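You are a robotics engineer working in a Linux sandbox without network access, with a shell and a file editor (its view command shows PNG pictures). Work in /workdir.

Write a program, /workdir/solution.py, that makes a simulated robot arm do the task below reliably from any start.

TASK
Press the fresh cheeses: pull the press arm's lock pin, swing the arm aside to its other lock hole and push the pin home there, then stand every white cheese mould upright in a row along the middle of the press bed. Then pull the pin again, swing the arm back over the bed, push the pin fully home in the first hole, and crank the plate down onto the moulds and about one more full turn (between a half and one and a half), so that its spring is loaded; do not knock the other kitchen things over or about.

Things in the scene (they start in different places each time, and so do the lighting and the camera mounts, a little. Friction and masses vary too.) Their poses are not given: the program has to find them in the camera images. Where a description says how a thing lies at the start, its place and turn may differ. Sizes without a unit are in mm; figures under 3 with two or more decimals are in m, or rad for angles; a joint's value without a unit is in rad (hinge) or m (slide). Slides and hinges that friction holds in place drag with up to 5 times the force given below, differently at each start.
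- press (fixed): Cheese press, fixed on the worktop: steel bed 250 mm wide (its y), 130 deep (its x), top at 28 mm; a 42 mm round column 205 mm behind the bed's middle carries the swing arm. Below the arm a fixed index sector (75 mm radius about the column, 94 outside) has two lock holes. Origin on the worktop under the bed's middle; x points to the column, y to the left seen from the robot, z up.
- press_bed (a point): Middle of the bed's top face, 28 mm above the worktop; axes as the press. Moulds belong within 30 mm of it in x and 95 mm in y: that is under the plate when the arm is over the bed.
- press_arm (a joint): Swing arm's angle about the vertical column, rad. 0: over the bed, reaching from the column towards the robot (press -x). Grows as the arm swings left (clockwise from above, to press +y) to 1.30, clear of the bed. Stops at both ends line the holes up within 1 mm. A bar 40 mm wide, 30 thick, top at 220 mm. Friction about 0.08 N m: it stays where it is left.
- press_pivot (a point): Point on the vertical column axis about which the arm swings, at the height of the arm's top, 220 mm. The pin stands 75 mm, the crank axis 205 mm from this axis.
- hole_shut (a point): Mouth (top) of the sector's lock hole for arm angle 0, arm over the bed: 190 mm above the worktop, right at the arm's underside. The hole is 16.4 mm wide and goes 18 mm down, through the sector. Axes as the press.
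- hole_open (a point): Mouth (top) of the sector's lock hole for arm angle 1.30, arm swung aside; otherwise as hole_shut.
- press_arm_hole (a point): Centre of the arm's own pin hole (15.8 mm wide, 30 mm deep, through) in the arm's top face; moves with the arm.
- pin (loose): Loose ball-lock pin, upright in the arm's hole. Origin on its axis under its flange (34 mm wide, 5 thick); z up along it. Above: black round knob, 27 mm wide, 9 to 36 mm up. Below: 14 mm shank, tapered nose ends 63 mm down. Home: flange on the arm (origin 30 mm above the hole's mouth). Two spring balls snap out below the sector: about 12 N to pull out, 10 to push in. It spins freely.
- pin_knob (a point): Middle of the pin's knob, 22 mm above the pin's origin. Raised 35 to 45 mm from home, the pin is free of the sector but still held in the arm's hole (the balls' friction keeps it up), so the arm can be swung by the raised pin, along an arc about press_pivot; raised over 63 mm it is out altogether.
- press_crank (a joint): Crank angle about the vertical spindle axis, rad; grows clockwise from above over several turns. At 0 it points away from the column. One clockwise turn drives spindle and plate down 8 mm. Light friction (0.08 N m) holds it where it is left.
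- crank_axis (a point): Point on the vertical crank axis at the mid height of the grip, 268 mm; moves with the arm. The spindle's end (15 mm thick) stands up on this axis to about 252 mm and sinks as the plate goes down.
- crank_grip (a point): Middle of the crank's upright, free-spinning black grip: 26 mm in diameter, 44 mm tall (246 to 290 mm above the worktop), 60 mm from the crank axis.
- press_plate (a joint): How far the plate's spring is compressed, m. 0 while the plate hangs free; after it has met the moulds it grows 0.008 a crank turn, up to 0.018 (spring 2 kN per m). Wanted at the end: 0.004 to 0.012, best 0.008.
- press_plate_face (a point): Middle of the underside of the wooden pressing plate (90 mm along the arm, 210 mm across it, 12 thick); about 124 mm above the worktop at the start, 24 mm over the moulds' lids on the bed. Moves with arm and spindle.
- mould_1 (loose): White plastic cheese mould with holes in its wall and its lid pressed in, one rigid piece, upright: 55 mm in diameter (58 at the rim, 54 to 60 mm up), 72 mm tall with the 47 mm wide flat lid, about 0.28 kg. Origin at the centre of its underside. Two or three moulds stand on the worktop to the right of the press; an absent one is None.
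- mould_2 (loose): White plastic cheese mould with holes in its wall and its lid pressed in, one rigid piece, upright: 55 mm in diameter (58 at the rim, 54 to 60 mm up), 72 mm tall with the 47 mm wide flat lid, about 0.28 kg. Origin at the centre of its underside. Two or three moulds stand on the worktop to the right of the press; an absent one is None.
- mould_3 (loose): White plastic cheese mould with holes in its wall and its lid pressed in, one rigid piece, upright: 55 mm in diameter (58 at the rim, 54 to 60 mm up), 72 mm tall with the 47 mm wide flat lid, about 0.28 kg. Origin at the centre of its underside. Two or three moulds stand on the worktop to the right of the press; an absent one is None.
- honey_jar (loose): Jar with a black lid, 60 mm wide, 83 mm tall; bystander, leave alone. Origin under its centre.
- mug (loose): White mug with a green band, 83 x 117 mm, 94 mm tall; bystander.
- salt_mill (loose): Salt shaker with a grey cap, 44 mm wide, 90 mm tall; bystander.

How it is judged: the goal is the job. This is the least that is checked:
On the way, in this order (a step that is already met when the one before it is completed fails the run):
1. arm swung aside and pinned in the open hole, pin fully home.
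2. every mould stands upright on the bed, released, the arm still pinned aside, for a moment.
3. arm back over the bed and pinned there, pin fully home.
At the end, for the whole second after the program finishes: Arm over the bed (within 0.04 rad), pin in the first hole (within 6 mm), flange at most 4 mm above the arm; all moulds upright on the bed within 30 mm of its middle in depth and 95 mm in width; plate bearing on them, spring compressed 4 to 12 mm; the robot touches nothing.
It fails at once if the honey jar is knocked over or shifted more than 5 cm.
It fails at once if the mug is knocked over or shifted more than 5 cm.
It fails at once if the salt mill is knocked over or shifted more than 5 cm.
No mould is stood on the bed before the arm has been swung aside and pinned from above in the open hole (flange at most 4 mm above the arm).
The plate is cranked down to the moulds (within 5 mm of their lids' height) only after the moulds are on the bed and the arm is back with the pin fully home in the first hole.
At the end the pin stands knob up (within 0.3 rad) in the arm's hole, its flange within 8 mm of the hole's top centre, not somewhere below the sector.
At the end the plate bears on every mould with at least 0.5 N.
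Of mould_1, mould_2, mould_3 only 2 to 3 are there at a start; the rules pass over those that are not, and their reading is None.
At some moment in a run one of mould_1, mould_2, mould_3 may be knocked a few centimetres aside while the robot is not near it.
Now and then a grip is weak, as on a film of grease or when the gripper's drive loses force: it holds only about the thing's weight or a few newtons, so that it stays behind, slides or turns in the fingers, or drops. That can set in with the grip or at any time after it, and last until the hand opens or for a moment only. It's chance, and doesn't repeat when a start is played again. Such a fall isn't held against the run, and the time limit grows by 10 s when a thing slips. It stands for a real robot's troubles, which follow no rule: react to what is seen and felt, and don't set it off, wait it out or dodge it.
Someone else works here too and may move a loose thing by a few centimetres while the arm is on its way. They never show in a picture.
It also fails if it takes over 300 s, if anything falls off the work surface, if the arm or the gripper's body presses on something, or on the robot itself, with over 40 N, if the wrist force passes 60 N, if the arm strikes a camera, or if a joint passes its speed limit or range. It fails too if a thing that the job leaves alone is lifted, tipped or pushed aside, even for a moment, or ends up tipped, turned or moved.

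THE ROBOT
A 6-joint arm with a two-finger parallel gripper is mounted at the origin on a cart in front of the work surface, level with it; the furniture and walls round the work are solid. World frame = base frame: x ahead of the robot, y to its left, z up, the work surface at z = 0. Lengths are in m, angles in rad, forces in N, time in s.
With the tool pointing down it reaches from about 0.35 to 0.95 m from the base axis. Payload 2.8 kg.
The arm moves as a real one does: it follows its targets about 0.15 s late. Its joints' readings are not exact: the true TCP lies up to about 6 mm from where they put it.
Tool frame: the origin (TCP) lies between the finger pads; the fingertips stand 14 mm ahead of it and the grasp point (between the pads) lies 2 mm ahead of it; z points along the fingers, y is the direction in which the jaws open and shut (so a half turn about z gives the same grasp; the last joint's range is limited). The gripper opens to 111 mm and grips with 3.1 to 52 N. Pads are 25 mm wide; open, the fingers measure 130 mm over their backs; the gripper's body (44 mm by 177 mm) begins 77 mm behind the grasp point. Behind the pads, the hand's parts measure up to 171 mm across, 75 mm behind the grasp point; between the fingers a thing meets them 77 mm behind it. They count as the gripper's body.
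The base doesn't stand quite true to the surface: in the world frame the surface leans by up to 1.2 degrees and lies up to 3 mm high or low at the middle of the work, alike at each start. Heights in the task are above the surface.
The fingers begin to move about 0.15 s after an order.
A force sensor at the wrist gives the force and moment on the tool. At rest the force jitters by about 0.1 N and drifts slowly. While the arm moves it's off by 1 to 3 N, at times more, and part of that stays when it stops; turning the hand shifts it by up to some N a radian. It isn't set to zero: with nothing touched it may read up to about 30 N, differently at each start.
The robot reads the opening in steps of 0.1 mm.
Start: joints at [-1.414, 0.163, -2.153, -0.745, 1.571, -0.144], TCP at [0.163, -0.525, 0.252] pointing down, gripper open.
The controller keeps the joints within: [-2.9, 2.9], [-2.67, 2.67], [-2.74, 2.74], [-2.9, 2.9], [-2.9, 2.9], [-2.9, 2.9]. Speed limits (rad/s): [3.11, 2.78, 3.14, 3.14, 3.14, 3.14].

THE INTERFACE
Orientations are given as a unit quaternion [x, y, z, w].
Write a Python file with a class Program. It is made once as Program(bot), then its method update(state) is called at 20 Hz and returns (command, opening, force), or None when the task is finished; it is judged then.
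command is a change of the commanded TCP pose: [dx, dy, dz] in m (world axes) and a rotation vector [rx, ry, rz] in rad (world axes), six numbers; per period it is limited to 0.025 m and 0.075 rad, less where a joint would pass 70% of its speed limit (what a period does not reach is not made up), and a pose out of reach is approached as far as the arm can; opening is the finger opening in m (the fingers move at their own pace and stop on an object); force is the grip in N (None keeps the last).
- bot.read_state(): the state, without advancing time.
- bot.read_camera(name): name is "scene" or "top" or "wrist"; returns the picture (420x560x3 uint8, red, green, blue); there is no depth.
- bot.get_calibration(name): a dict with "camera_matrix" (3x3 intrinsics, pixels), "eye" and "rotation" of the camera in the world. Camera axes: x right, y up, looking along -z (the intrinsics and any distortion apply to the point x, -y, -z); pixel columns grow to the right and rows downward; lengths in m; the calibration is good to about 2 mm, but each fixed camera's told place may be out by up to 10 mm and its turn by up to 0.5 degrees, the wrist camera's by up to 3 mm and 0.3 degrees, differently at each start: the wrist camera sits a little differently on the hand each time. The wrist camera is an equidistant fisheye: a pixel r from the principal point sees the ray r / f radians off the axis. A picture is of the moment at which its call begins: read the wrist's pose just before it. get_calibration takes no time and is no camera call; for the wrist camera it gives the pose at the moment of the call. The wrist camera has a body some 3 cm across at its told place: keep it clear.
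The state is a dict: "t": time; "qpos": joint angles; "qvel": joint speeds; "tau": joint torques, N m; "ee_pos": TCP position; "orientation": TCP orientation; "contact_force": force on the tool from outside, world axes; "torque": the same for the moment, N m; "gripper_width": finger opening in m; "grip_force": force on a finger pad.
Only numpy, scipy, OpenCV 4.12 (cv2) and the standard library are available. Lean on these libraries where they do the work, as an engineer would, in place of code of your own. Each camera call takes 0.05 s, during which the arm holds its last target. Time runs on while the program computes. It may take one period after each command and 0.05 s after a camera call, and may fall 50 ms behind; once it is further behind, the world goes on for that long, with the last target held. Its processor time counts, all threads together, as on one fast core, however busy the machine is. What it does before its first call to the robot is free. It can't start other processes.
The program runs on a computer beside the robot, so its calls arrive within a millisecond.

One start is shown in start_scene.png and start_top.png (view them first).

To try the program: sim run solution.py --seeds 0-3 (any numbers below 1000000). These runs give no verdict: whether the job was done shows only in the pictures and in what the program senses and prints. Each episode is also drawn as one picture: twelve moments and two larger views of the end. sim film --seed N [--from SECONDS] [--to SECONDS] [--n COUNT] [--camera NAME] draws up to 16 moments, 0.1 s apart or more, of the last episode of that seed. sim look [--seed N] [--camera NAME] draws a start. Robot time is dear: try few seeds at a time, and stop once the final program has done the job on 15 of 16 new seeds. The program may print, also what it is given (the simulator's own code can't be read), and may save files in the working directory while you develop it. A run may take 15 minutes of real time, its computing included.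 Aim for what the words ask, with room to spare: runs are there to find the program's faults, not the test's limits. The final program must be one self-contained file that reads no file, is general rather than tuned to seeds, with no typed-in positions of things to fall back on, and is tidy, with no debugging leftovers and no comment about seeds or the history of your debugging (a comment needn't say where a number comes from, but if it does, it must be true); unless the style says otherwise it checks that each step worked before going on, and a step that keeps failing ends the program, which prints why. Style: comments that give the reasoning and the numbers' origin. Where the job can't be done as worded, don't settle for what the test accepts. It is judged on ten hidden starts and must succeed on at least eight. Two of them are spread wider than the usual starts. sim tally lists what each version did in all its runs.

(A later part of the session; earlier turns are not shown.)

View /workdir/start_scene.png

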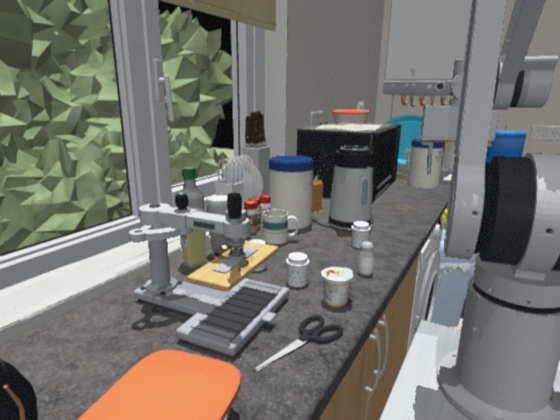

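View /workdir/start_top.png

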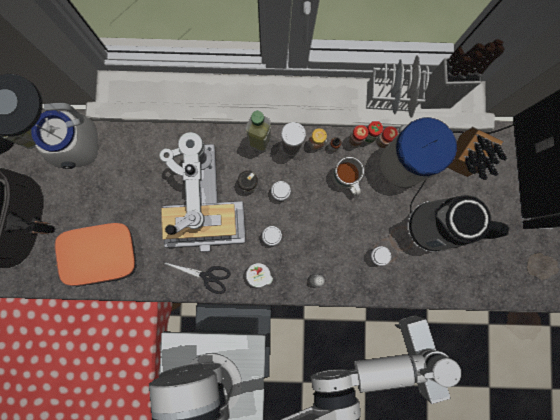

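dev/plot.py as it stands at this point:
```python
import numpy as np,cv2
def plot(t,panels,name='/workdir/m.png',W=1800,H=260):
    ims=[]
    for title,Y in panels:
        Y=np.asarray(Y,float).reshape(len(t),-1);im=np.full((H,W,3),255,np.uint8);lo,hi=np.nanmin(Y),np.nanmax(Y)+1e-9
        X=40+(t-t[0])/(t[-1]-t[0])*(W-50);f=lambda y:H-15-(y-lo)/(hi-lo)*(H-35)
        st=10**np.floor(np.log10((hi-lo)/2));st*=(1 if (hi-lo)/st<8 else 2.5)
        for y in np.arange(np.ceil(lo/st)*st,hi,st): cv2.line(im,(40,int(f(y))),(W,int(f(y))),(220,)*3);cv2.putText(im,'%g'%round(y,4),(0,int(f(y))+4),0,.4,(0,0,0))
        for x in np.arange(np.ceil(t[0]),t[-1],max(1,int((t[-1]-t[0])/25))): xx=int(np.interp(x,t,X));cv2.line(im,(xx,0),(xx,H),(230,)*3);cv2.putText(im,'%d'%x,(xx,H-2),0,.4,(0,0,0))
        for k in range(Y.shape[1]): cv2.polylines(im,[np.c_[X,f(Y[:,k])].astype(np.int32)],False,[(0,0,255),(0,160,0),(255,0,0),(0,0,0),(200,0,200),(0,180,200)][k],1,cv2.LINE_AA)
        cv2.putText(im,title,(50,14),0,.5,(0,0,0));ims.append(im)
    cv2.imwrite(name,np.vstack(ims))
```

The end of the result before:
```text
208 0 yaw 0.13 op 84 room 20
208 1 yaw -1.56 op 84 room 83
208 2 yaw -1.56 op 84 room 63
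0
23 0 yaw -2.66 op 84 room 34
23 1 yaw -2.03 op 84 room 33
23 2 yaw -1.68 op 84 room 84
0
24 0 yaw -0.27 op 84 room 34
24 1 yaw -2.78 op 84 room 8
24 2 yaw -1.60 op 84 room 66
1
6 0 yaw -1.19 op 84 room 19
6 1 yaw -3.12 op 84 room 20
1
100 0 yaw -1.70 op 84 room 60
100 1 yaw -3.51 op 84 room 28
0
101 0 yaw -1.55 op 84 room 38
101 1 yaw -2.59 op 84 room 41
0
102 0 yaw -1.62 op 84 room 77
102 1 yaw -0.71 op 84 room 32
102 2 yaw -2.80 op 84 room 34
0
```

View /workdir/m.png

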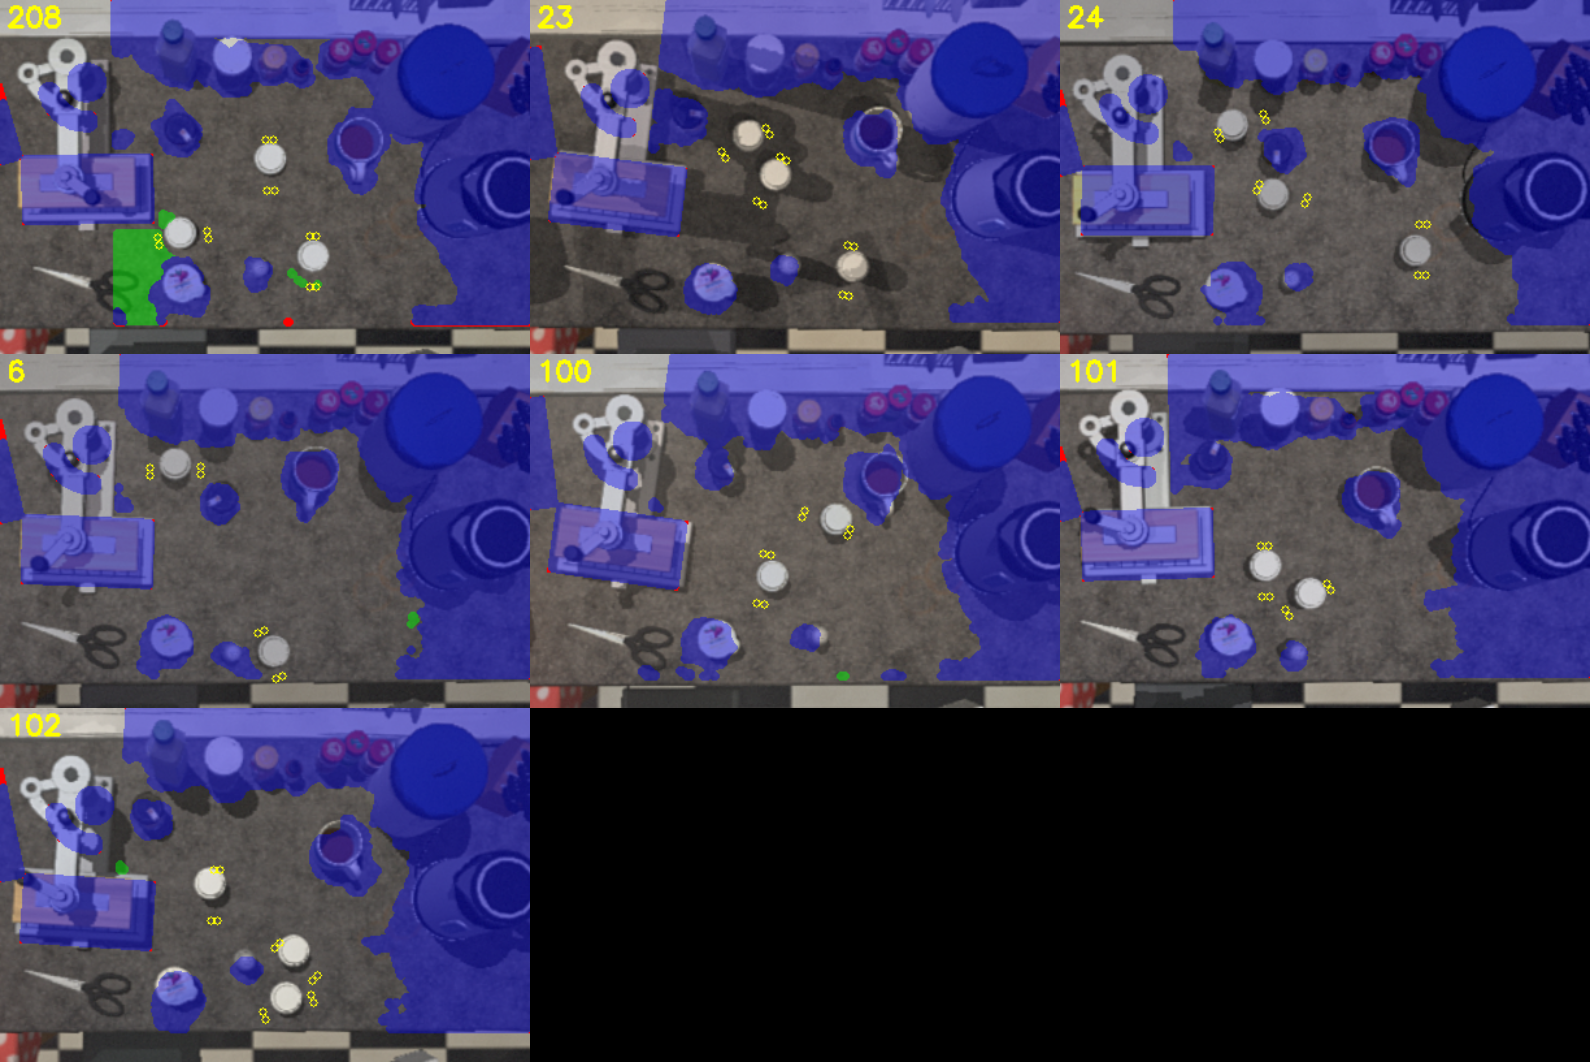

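```bash
cd /workdir && sim run solution.py --seeds 208,300-302 2>&1 | tee -a dev/final2.txt; sim tally | tail -1
cat > dev/ends.py <<'P'
import cv2,numpy as np,sys,glob,os
ims=[]
for s in sys.argv[1:]:
    im=cv2.imread(max(glob.glob(f'/workdir/pics/film_*_{s}.png'),key=os.path.getmtime))
    r=np.hstack([np.vstack([im[:225,:300],im[225:450,900:]]),np.vstack([im[450:675,:300],im[450:675,900:]]),im[675:]])
    cv2.putText(r,s,(200,30),0,1,(0,255,255),2);ims.append(r)
cv2.imwrite('/workdir/m.png',np.vstack(ims))
P
python3 dev/ends.py 208 300 301 302
```

View /workdir/m.png

```text
seed 208: ran (173.77 s, 5.92 s of it while the program computed)
  peaks (forces smoothed over 0.04 s; joint_speed as a share of its limit): {'wrist_N': 25.01, 'joint_speed': 0.56}; upsets: ['mould_1 knocked at 33.4 s']
  printed:
      26.2 s  found the press and 3 moulds
      56.6 s  arm pinned at 1.301 rad, pin 0.0 mm from home
     110.4 s  the moulds stand in a row
     136.1 s  arm pinned at 0.005 rad, pin 0.0 mm from home
     140.2 s  plate at 126.1 mm, spring at 0.0 mm
     172.2 s  plate at 100.6 mm, spring at 8.3 mm
     172.2 s  done
seed 300: ran (155.4 s, 6.2 s of it while the program computed)
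  peaks (forces smoothed over 0.04 s; joint_speed as a share of its limit): {'wrist_N': 22.69, 'joint_speed': 0.4}; upsets: ['mould_1 was moved 15 mm at 56.9 s']
  printed:
      26.1 s  found the press and 2 moulds
      53.6 s  arm pinned at 1.303 rad, pin 0.5 mm from home
      92.8 s  the moulds stand in a row
     118.3 s  arm pinned at 0.009 rad, pin 0.0 mm from home
     122.5 s  plate at 125.2 mm, spring at 0.0 mm
     153.9 s  plate at 100.8 mm, spring at 8.6 mm
     153.9 s  done
seed 301: ran (176.97 s, 5.62 s of it while the program computed)
  peaks (forces smoothed over 0.04 s; joint_speed as a share of its limit): {'wrist_N': 23.23, 'joint_speed': 0.55}; upsets: ['mould_1 was moved 23 mm at 77.3 s']
  printed:
      29.6 s  found the press and 3 moulds
      57.4 s  arm pinned at 1.304 rad, pin 0.0 mm from home
     113.6 s  the moulds stand in a row
     139.5 s  arm pinned at 0.008 rad, pin 0.0 mm from home
     143.3 s  plate at 126.6 mm, spring at 0.0 mm
     175.5 s  plate at 99.9 mm, spring at 7.6 mm
     175.5 s  done
seed 302: ran (161.73 s, 9.13 s of it while the program computed)
  peaks (forces smoothed over 0.04 s; joint_speed as a share of its limit): {'wrist_N': 23.56, 'joint_speed': 0.4}; upsets: ['mould_1 was moved 35 mm at 63.6 s']
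  printed:
      29.6 s  found the press and 2 moulds
      60.6 s  arm pinned at 1.310 rad, pin 0.0 mm from home
     101.4 s  the moulds stand in a row
     127.1 s  arm pinned at 0.010 rad, pin 0.0 mm from home
     131.1 s  plate at 121.8 mm, spring at 0.0 mm
     160.1 s  plate at 99.2 mm, spring at 7.0 mm
     160.1 s  done
seed 208 drawn, picture: /workdir/pics/film_38_208.png
seed 300 drawn, picture: /workdir/pics/film_38_300.png
seed 301 drawn, picture: /workdir/pics/film_38_301.png
seed 302 drawn, picture: /workdir/pics/film_38_302.png
4 run
version 14, solution.py as it stands: 4 runs, on seeds 208,300-302; peak wrist force 25 N, highest fall 0 mm, largest shift of a thing to be left alone 0 mm
```

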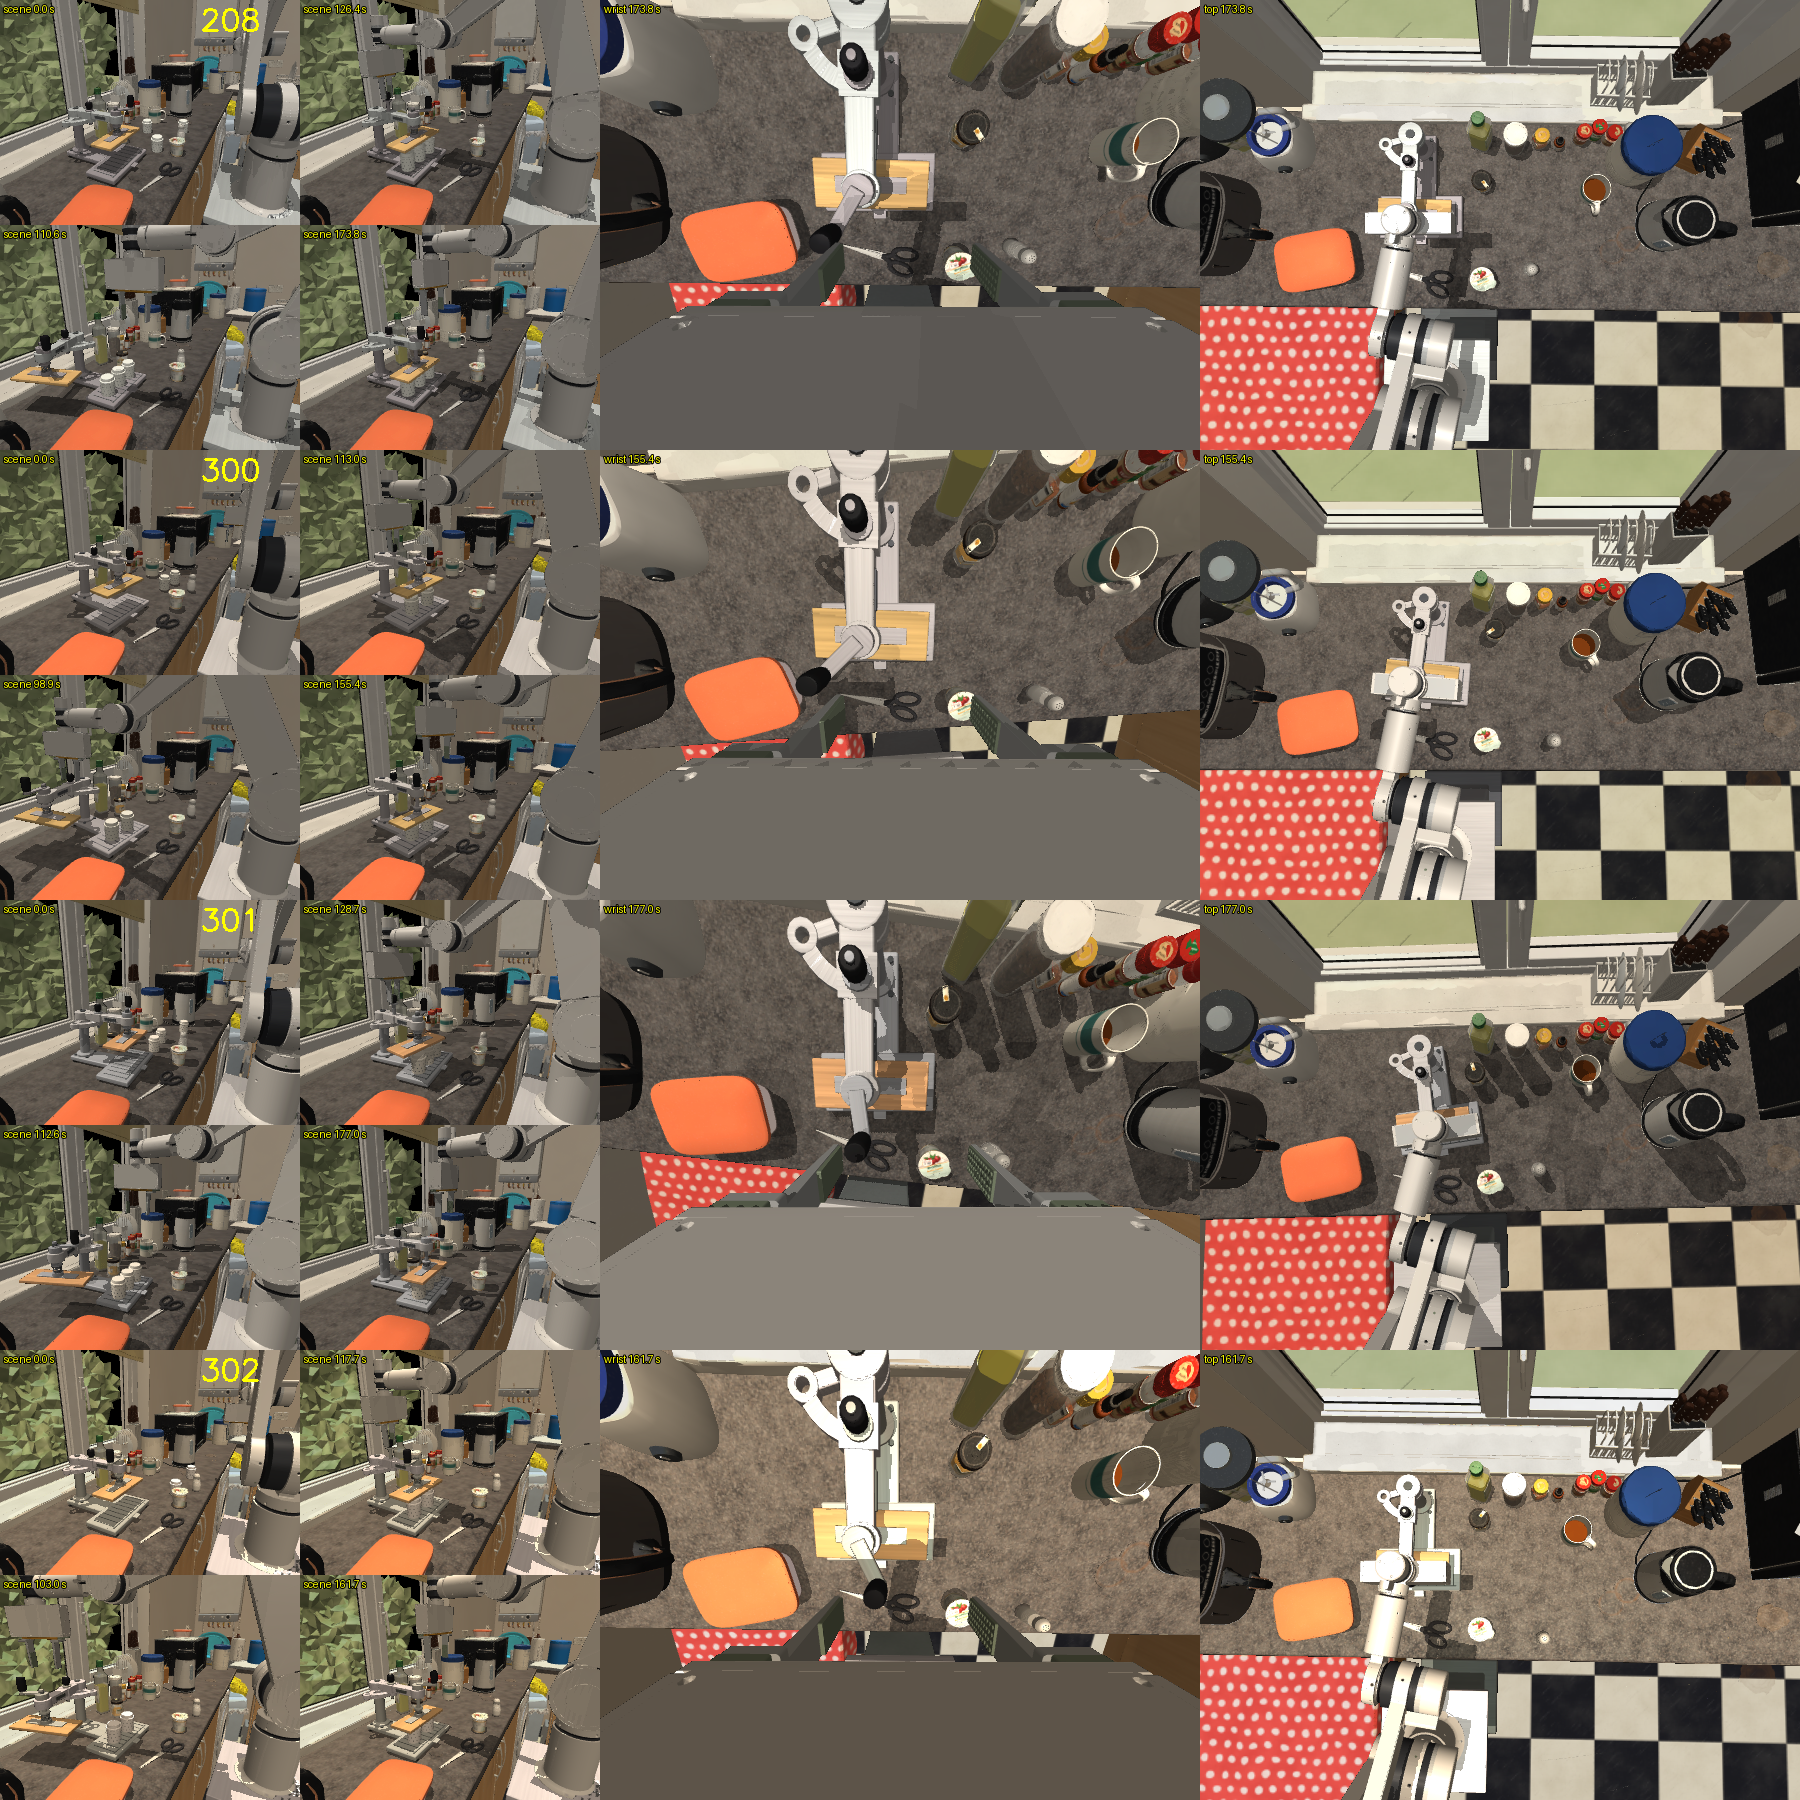

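```bash
cd /workdir && sim run solution.py --seeds 303-306 2>&1 | tee -a dev/final2.txt | grep -v drawn; sim tally | tail -1; python3 dev/ends.py 303 304 305 306
```

View /workdir/m.png

```text
seed 303: ran (156.68 s, 5.73 s of it while the program computed)
  peaks (forces smoothed over 0.04 s; joint_speed as a share of its limit): {'wrist_N': 22.6, 'joint_speed': 0.4}; upsets: ['mould_3 knocked at 58.9 s']
  printed:
      26.0 s  found the press and 2 moulds
      53.7 s  arm pinned at 1.294 rad, pin 0.1 mm from home
      94.2 s  the moulds stand in a row
     119.6 s  arm pinned at 0.016 rad, pin 0.0 mm from home
     123.8 s  plate at 125.2 mm, spring at 0.0 mm
     155.0 s  plate at 99.6 mm, spring at 7.4 mm
     155.0 s  done
seed 304: ran (157.15 s, 5.55 s of it while the program computed)
  peaks (forces smoothed over 0.04 s; joint_speed as a share of its limit): {'wrist_N': 23.17, 'joint_speed': 0.4}
  printed:
      29.4 s  found the press and 2 moulds
      57.3 s  arm pinned at 1.301 rad, pin 0.0 mm from home
      94.3 s  the moulds stand in a row
     119.7 s  arm pinned at 0.005 rad, pin 0.0 mm from home
     124.1 s  plate at 125.3 mm, spring at 0.0 mm
     155.6 s  plate at 99.9 mm, spring at 7.7 mm
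     155.6 s  done
seed 305: ran (197.37 s, 7.42 s of it while the program computed)
  peaks (forces smoothed over 0.04 s; joint_speed as a share of its limit): {'wrist_N': 24.07, 'joint_speed': 0.4}; upsets: ['mould_1 knocked at 19.4 s', 'mould_1 was moved 32 mm at 79.3 s']
  printed:
      26.1 s  found the press and 3 moulds
      40.0 s  the pin slipped in the fingers
      50.4 s  the pin slipped in the fingers
      75.6 s  arm pinned at 1.303 rad, pin 0.0 mm from home
     133.5 s  the moulds stand in a row
     159.7 s  arm pinned at -0.004 rad, pin 0.0 mm from home
     163.6 s  plate at 126.5 mm, spring at 0.0 mm
     195.9 s  plate at 100.3 mm, spring at 8.0 mm
     195.9 s  done
seed 306: ran (245.64 s, 6.34 s of it while the program computed)
  peaks (forces smoothed over 0.04 s; joint_speed as a share of its limit): {'wrist_N': 26.15, 'joint_speed': 0.5}; upsets: ['mould_1 was moved 31 mm at 55.5 s']
  printed:
      25.9 s  found the press and 3 moulds
      52.7 s  arm pinned at 1.302 rad, pin 0.0 mm from home
      64.0 s  a mould slipped out of the fingers
      90.4 s  a mould slipped out of the fingers
     128.8 s  the moulds stand in a row
     154.4 s  arm pinned at 0.008 rad, pin 0.0 mm from home
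     154.4 s  a mould under the plate seems to have moved: opening again
     179.5 s  arm pinned at 1.302 rad, pin 0.0 mm from home
     181.7 s  the moulds stand in a row
     207.3 s  arm pinned at 0.008 rad, pin 0.0 mm from home
     211.1 s  plate at 127.4 mm, spring at 0.0 mm
     244.1 s  plate at 100.3 mm, spring at 8.1 mm
     244.1 s  done
4 run
version 14, solution.py as it stands: 8 runs, on seeds 208,300-306; peak wrist force 26 N, highest fall 21 mm, largest shift of a thing to be left alone 0 mm
```

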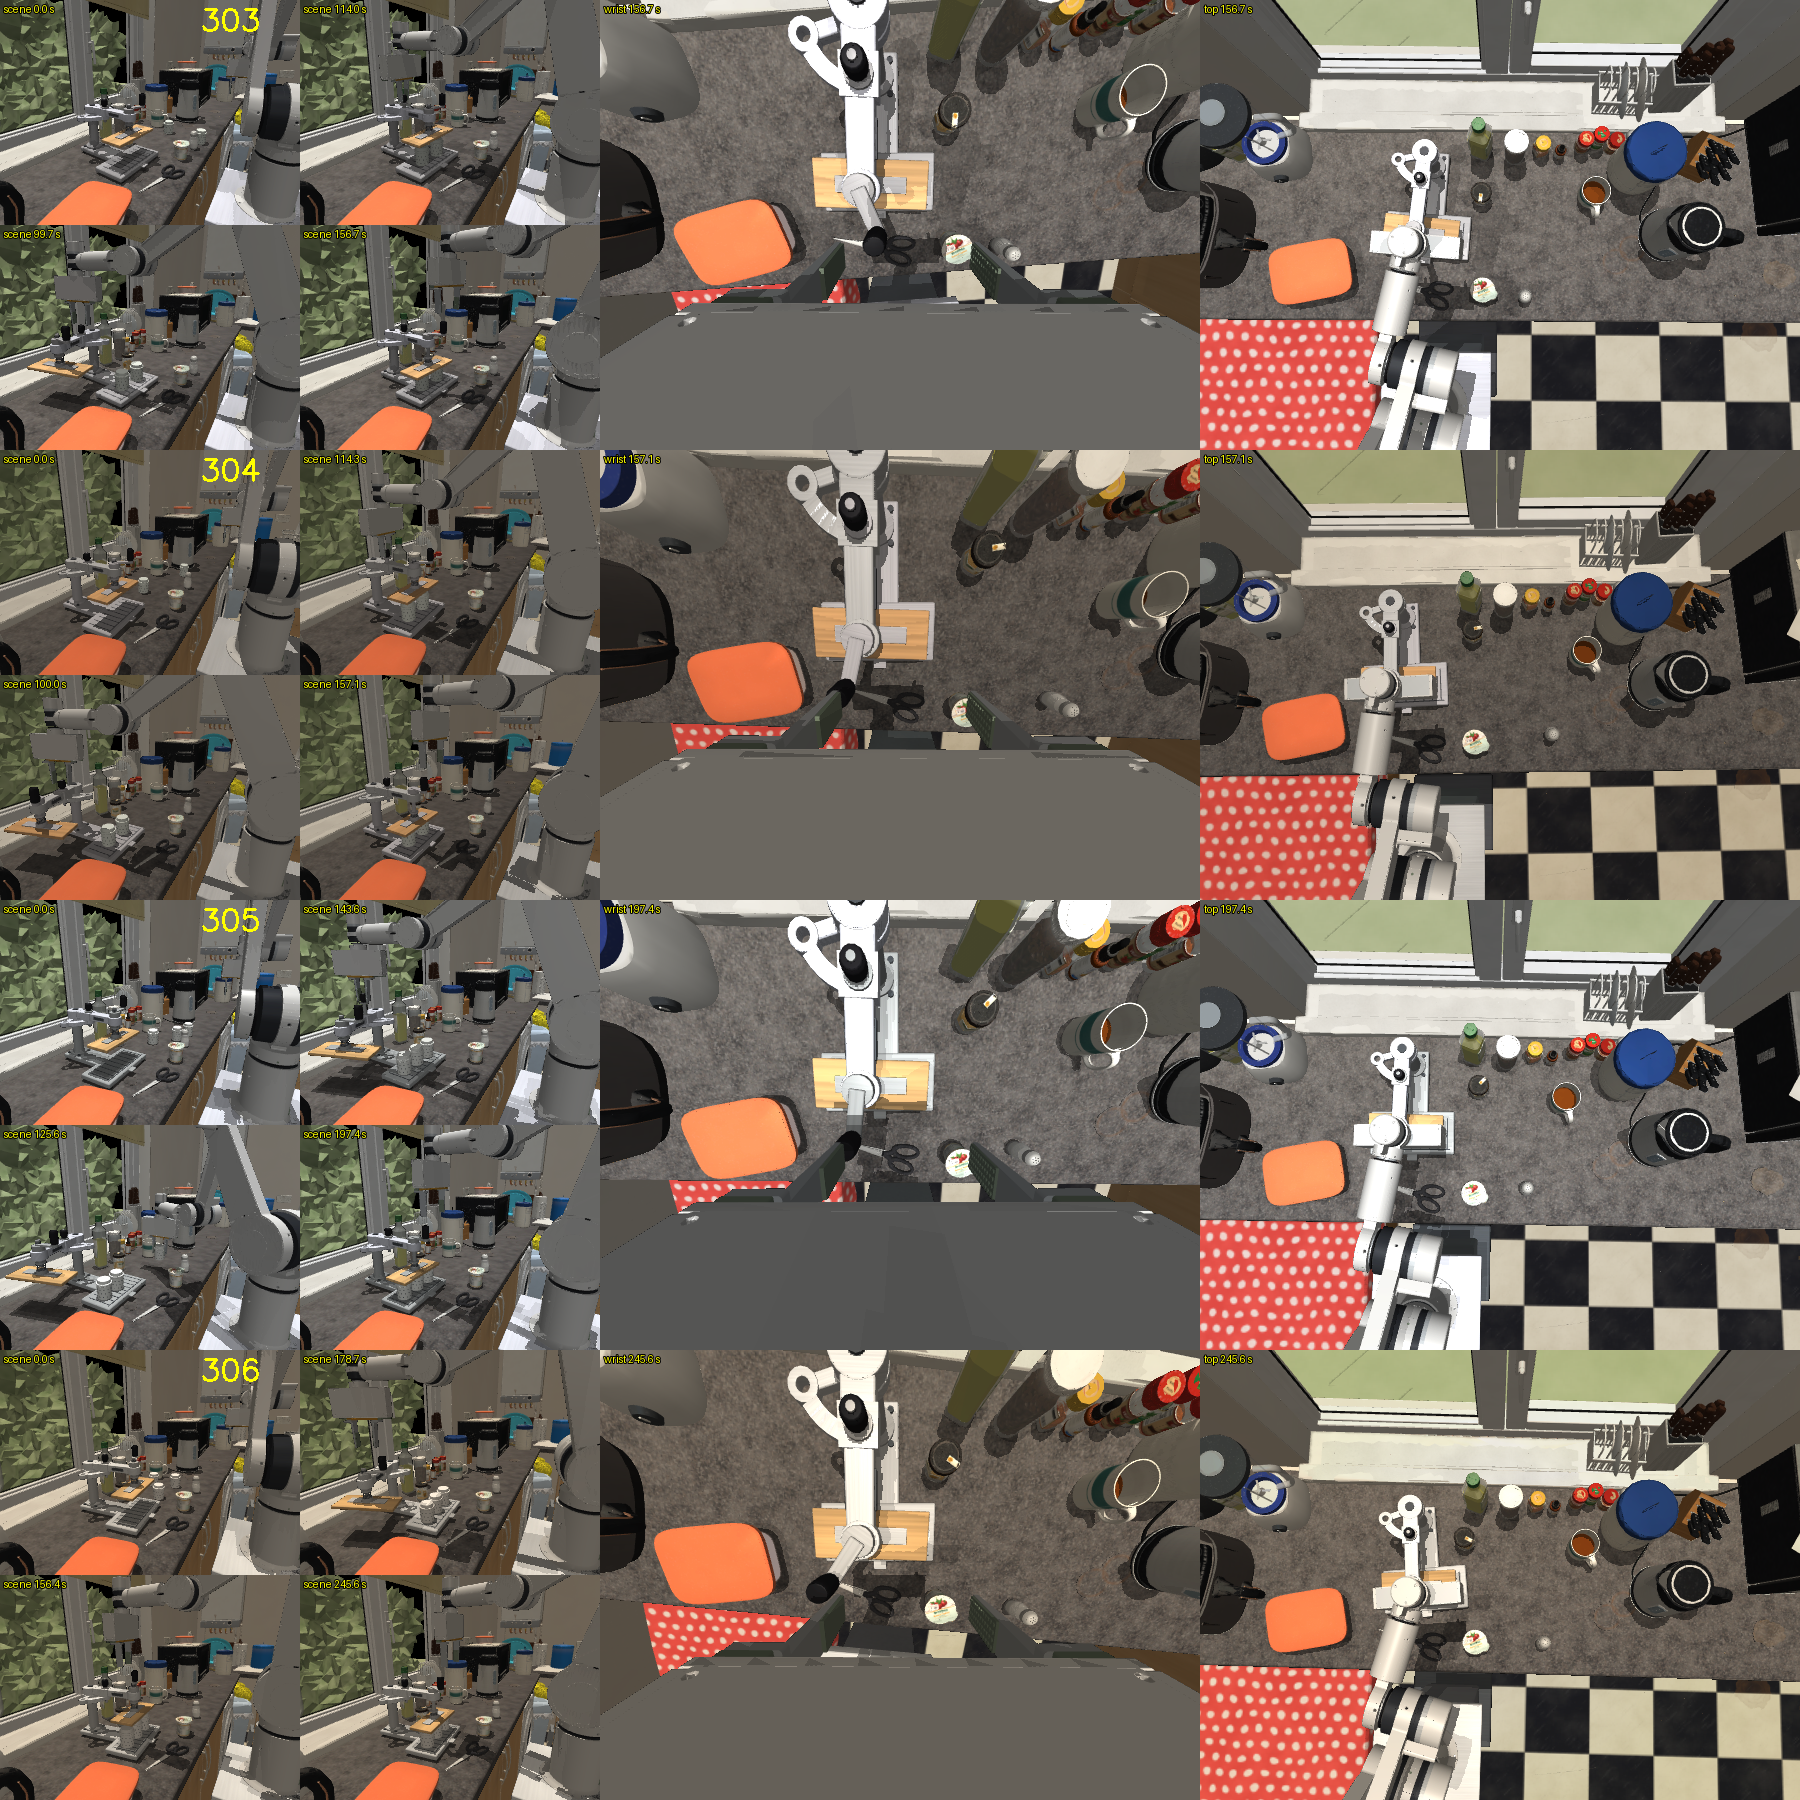

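```bash
cd /workdir && sim run solution.py --seeds 307-310 2>&1 | tee -a dev/final2.txt | grep -v drawn; sim tally | tail -1; python3 dev/ends.py 307 308 309 310
```

View /workdir/m.png

```text
seed 307: ran (162.58 s, 5.53 s of it while the program computed)
  peaks (forces smoothed over 0.04 s; joint_speed as a share of its limit): {'wrist_N': 23.99, 'joint_speed': 0.41}
  printed:
      26.2 s  found the press and 2 moulds
      38.6 s  the pin slipped in the fingers
      63.7 s  arm pinned at 1.286 rad, pin 1.2 mm from home
      99.5 s  the moulds stand in a row
     125.2 s  arm pinned at 0.014 rad, pin 0.0 mm from home
     129.6 s  plate at 125.2 mm, spring at 0.0 mm
     161.0 s  plate at 99.9 mm, spring at 7.7 mm
     161.0 s  done
seed 308: ran (180.88 s, 5.23 s of it while the program computed)
  peaks (forces smoothed over 0.04 s; joint_speed as a share of its limit): {'wrist_N': 41.39, 'joint_speed': 0.63}; upsets: ['mould_2 knocked at 52.3 s', 'mould_1 was moved 21 mm at 71.5 s']
  printed:
      25.9 s  found the press and 3 moulds
      38.5 s  the pin slipped in the fingers
      67.3 s  arm pinned at 1.291 rad, pin 0.0 mm from home
     121.5 s  the moulds stand in a row
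     146.6 s  arm pinned at 0.005 rad, pin 0.0 mm from home
     150.2 s  plate at 122.3 mm, spring at 0.0 mm
     179.4 s  plate at 99.4 mm, spring at 7.1 mm
     179.4 s  done
seed 309: ran (4.71 s, 0.36 s of it while the program computed)
  peaks (forces smoothed over 0.04 s; joint_speed as a share of its limit): {'wrist_N': 0.75, 'joint_speed': 0.27}
  printed:
       3.4 s  stopped: the arm cannot reach [ 0.302 -0.449  0.35 ]
seed 310: ran (152.37 s, 5.57 s of it while the program computed)
  peaks (forces smoothed over 0.04 s; joint_speed as a share of its limit): {'wrist_N': 24.43, 'joint_speed': 0.4}
  printed:
      26.2 s  found the press and 2 moulds
      54.1 s  arm pinned at 1.301 rad, pin 0.0 mm from home
      90.3 s  the moulds stand in a row
     115.7 s  arm pinned at 0.012 rad, pin 0.0 mm from home
     119.9 s  plate at 124.4 mm, spring at 0.0 mm
     150.7 s  plate at 99.3 mm, spring at 7.0 mm
     150.7 s  done
4 run
version 14, solution.py as it stands: 12 runs, on seeds 208,300-310; peak wrist force 41 N, highest fall 21 mm, largest shift of a thing to be left alone 0 mm
```

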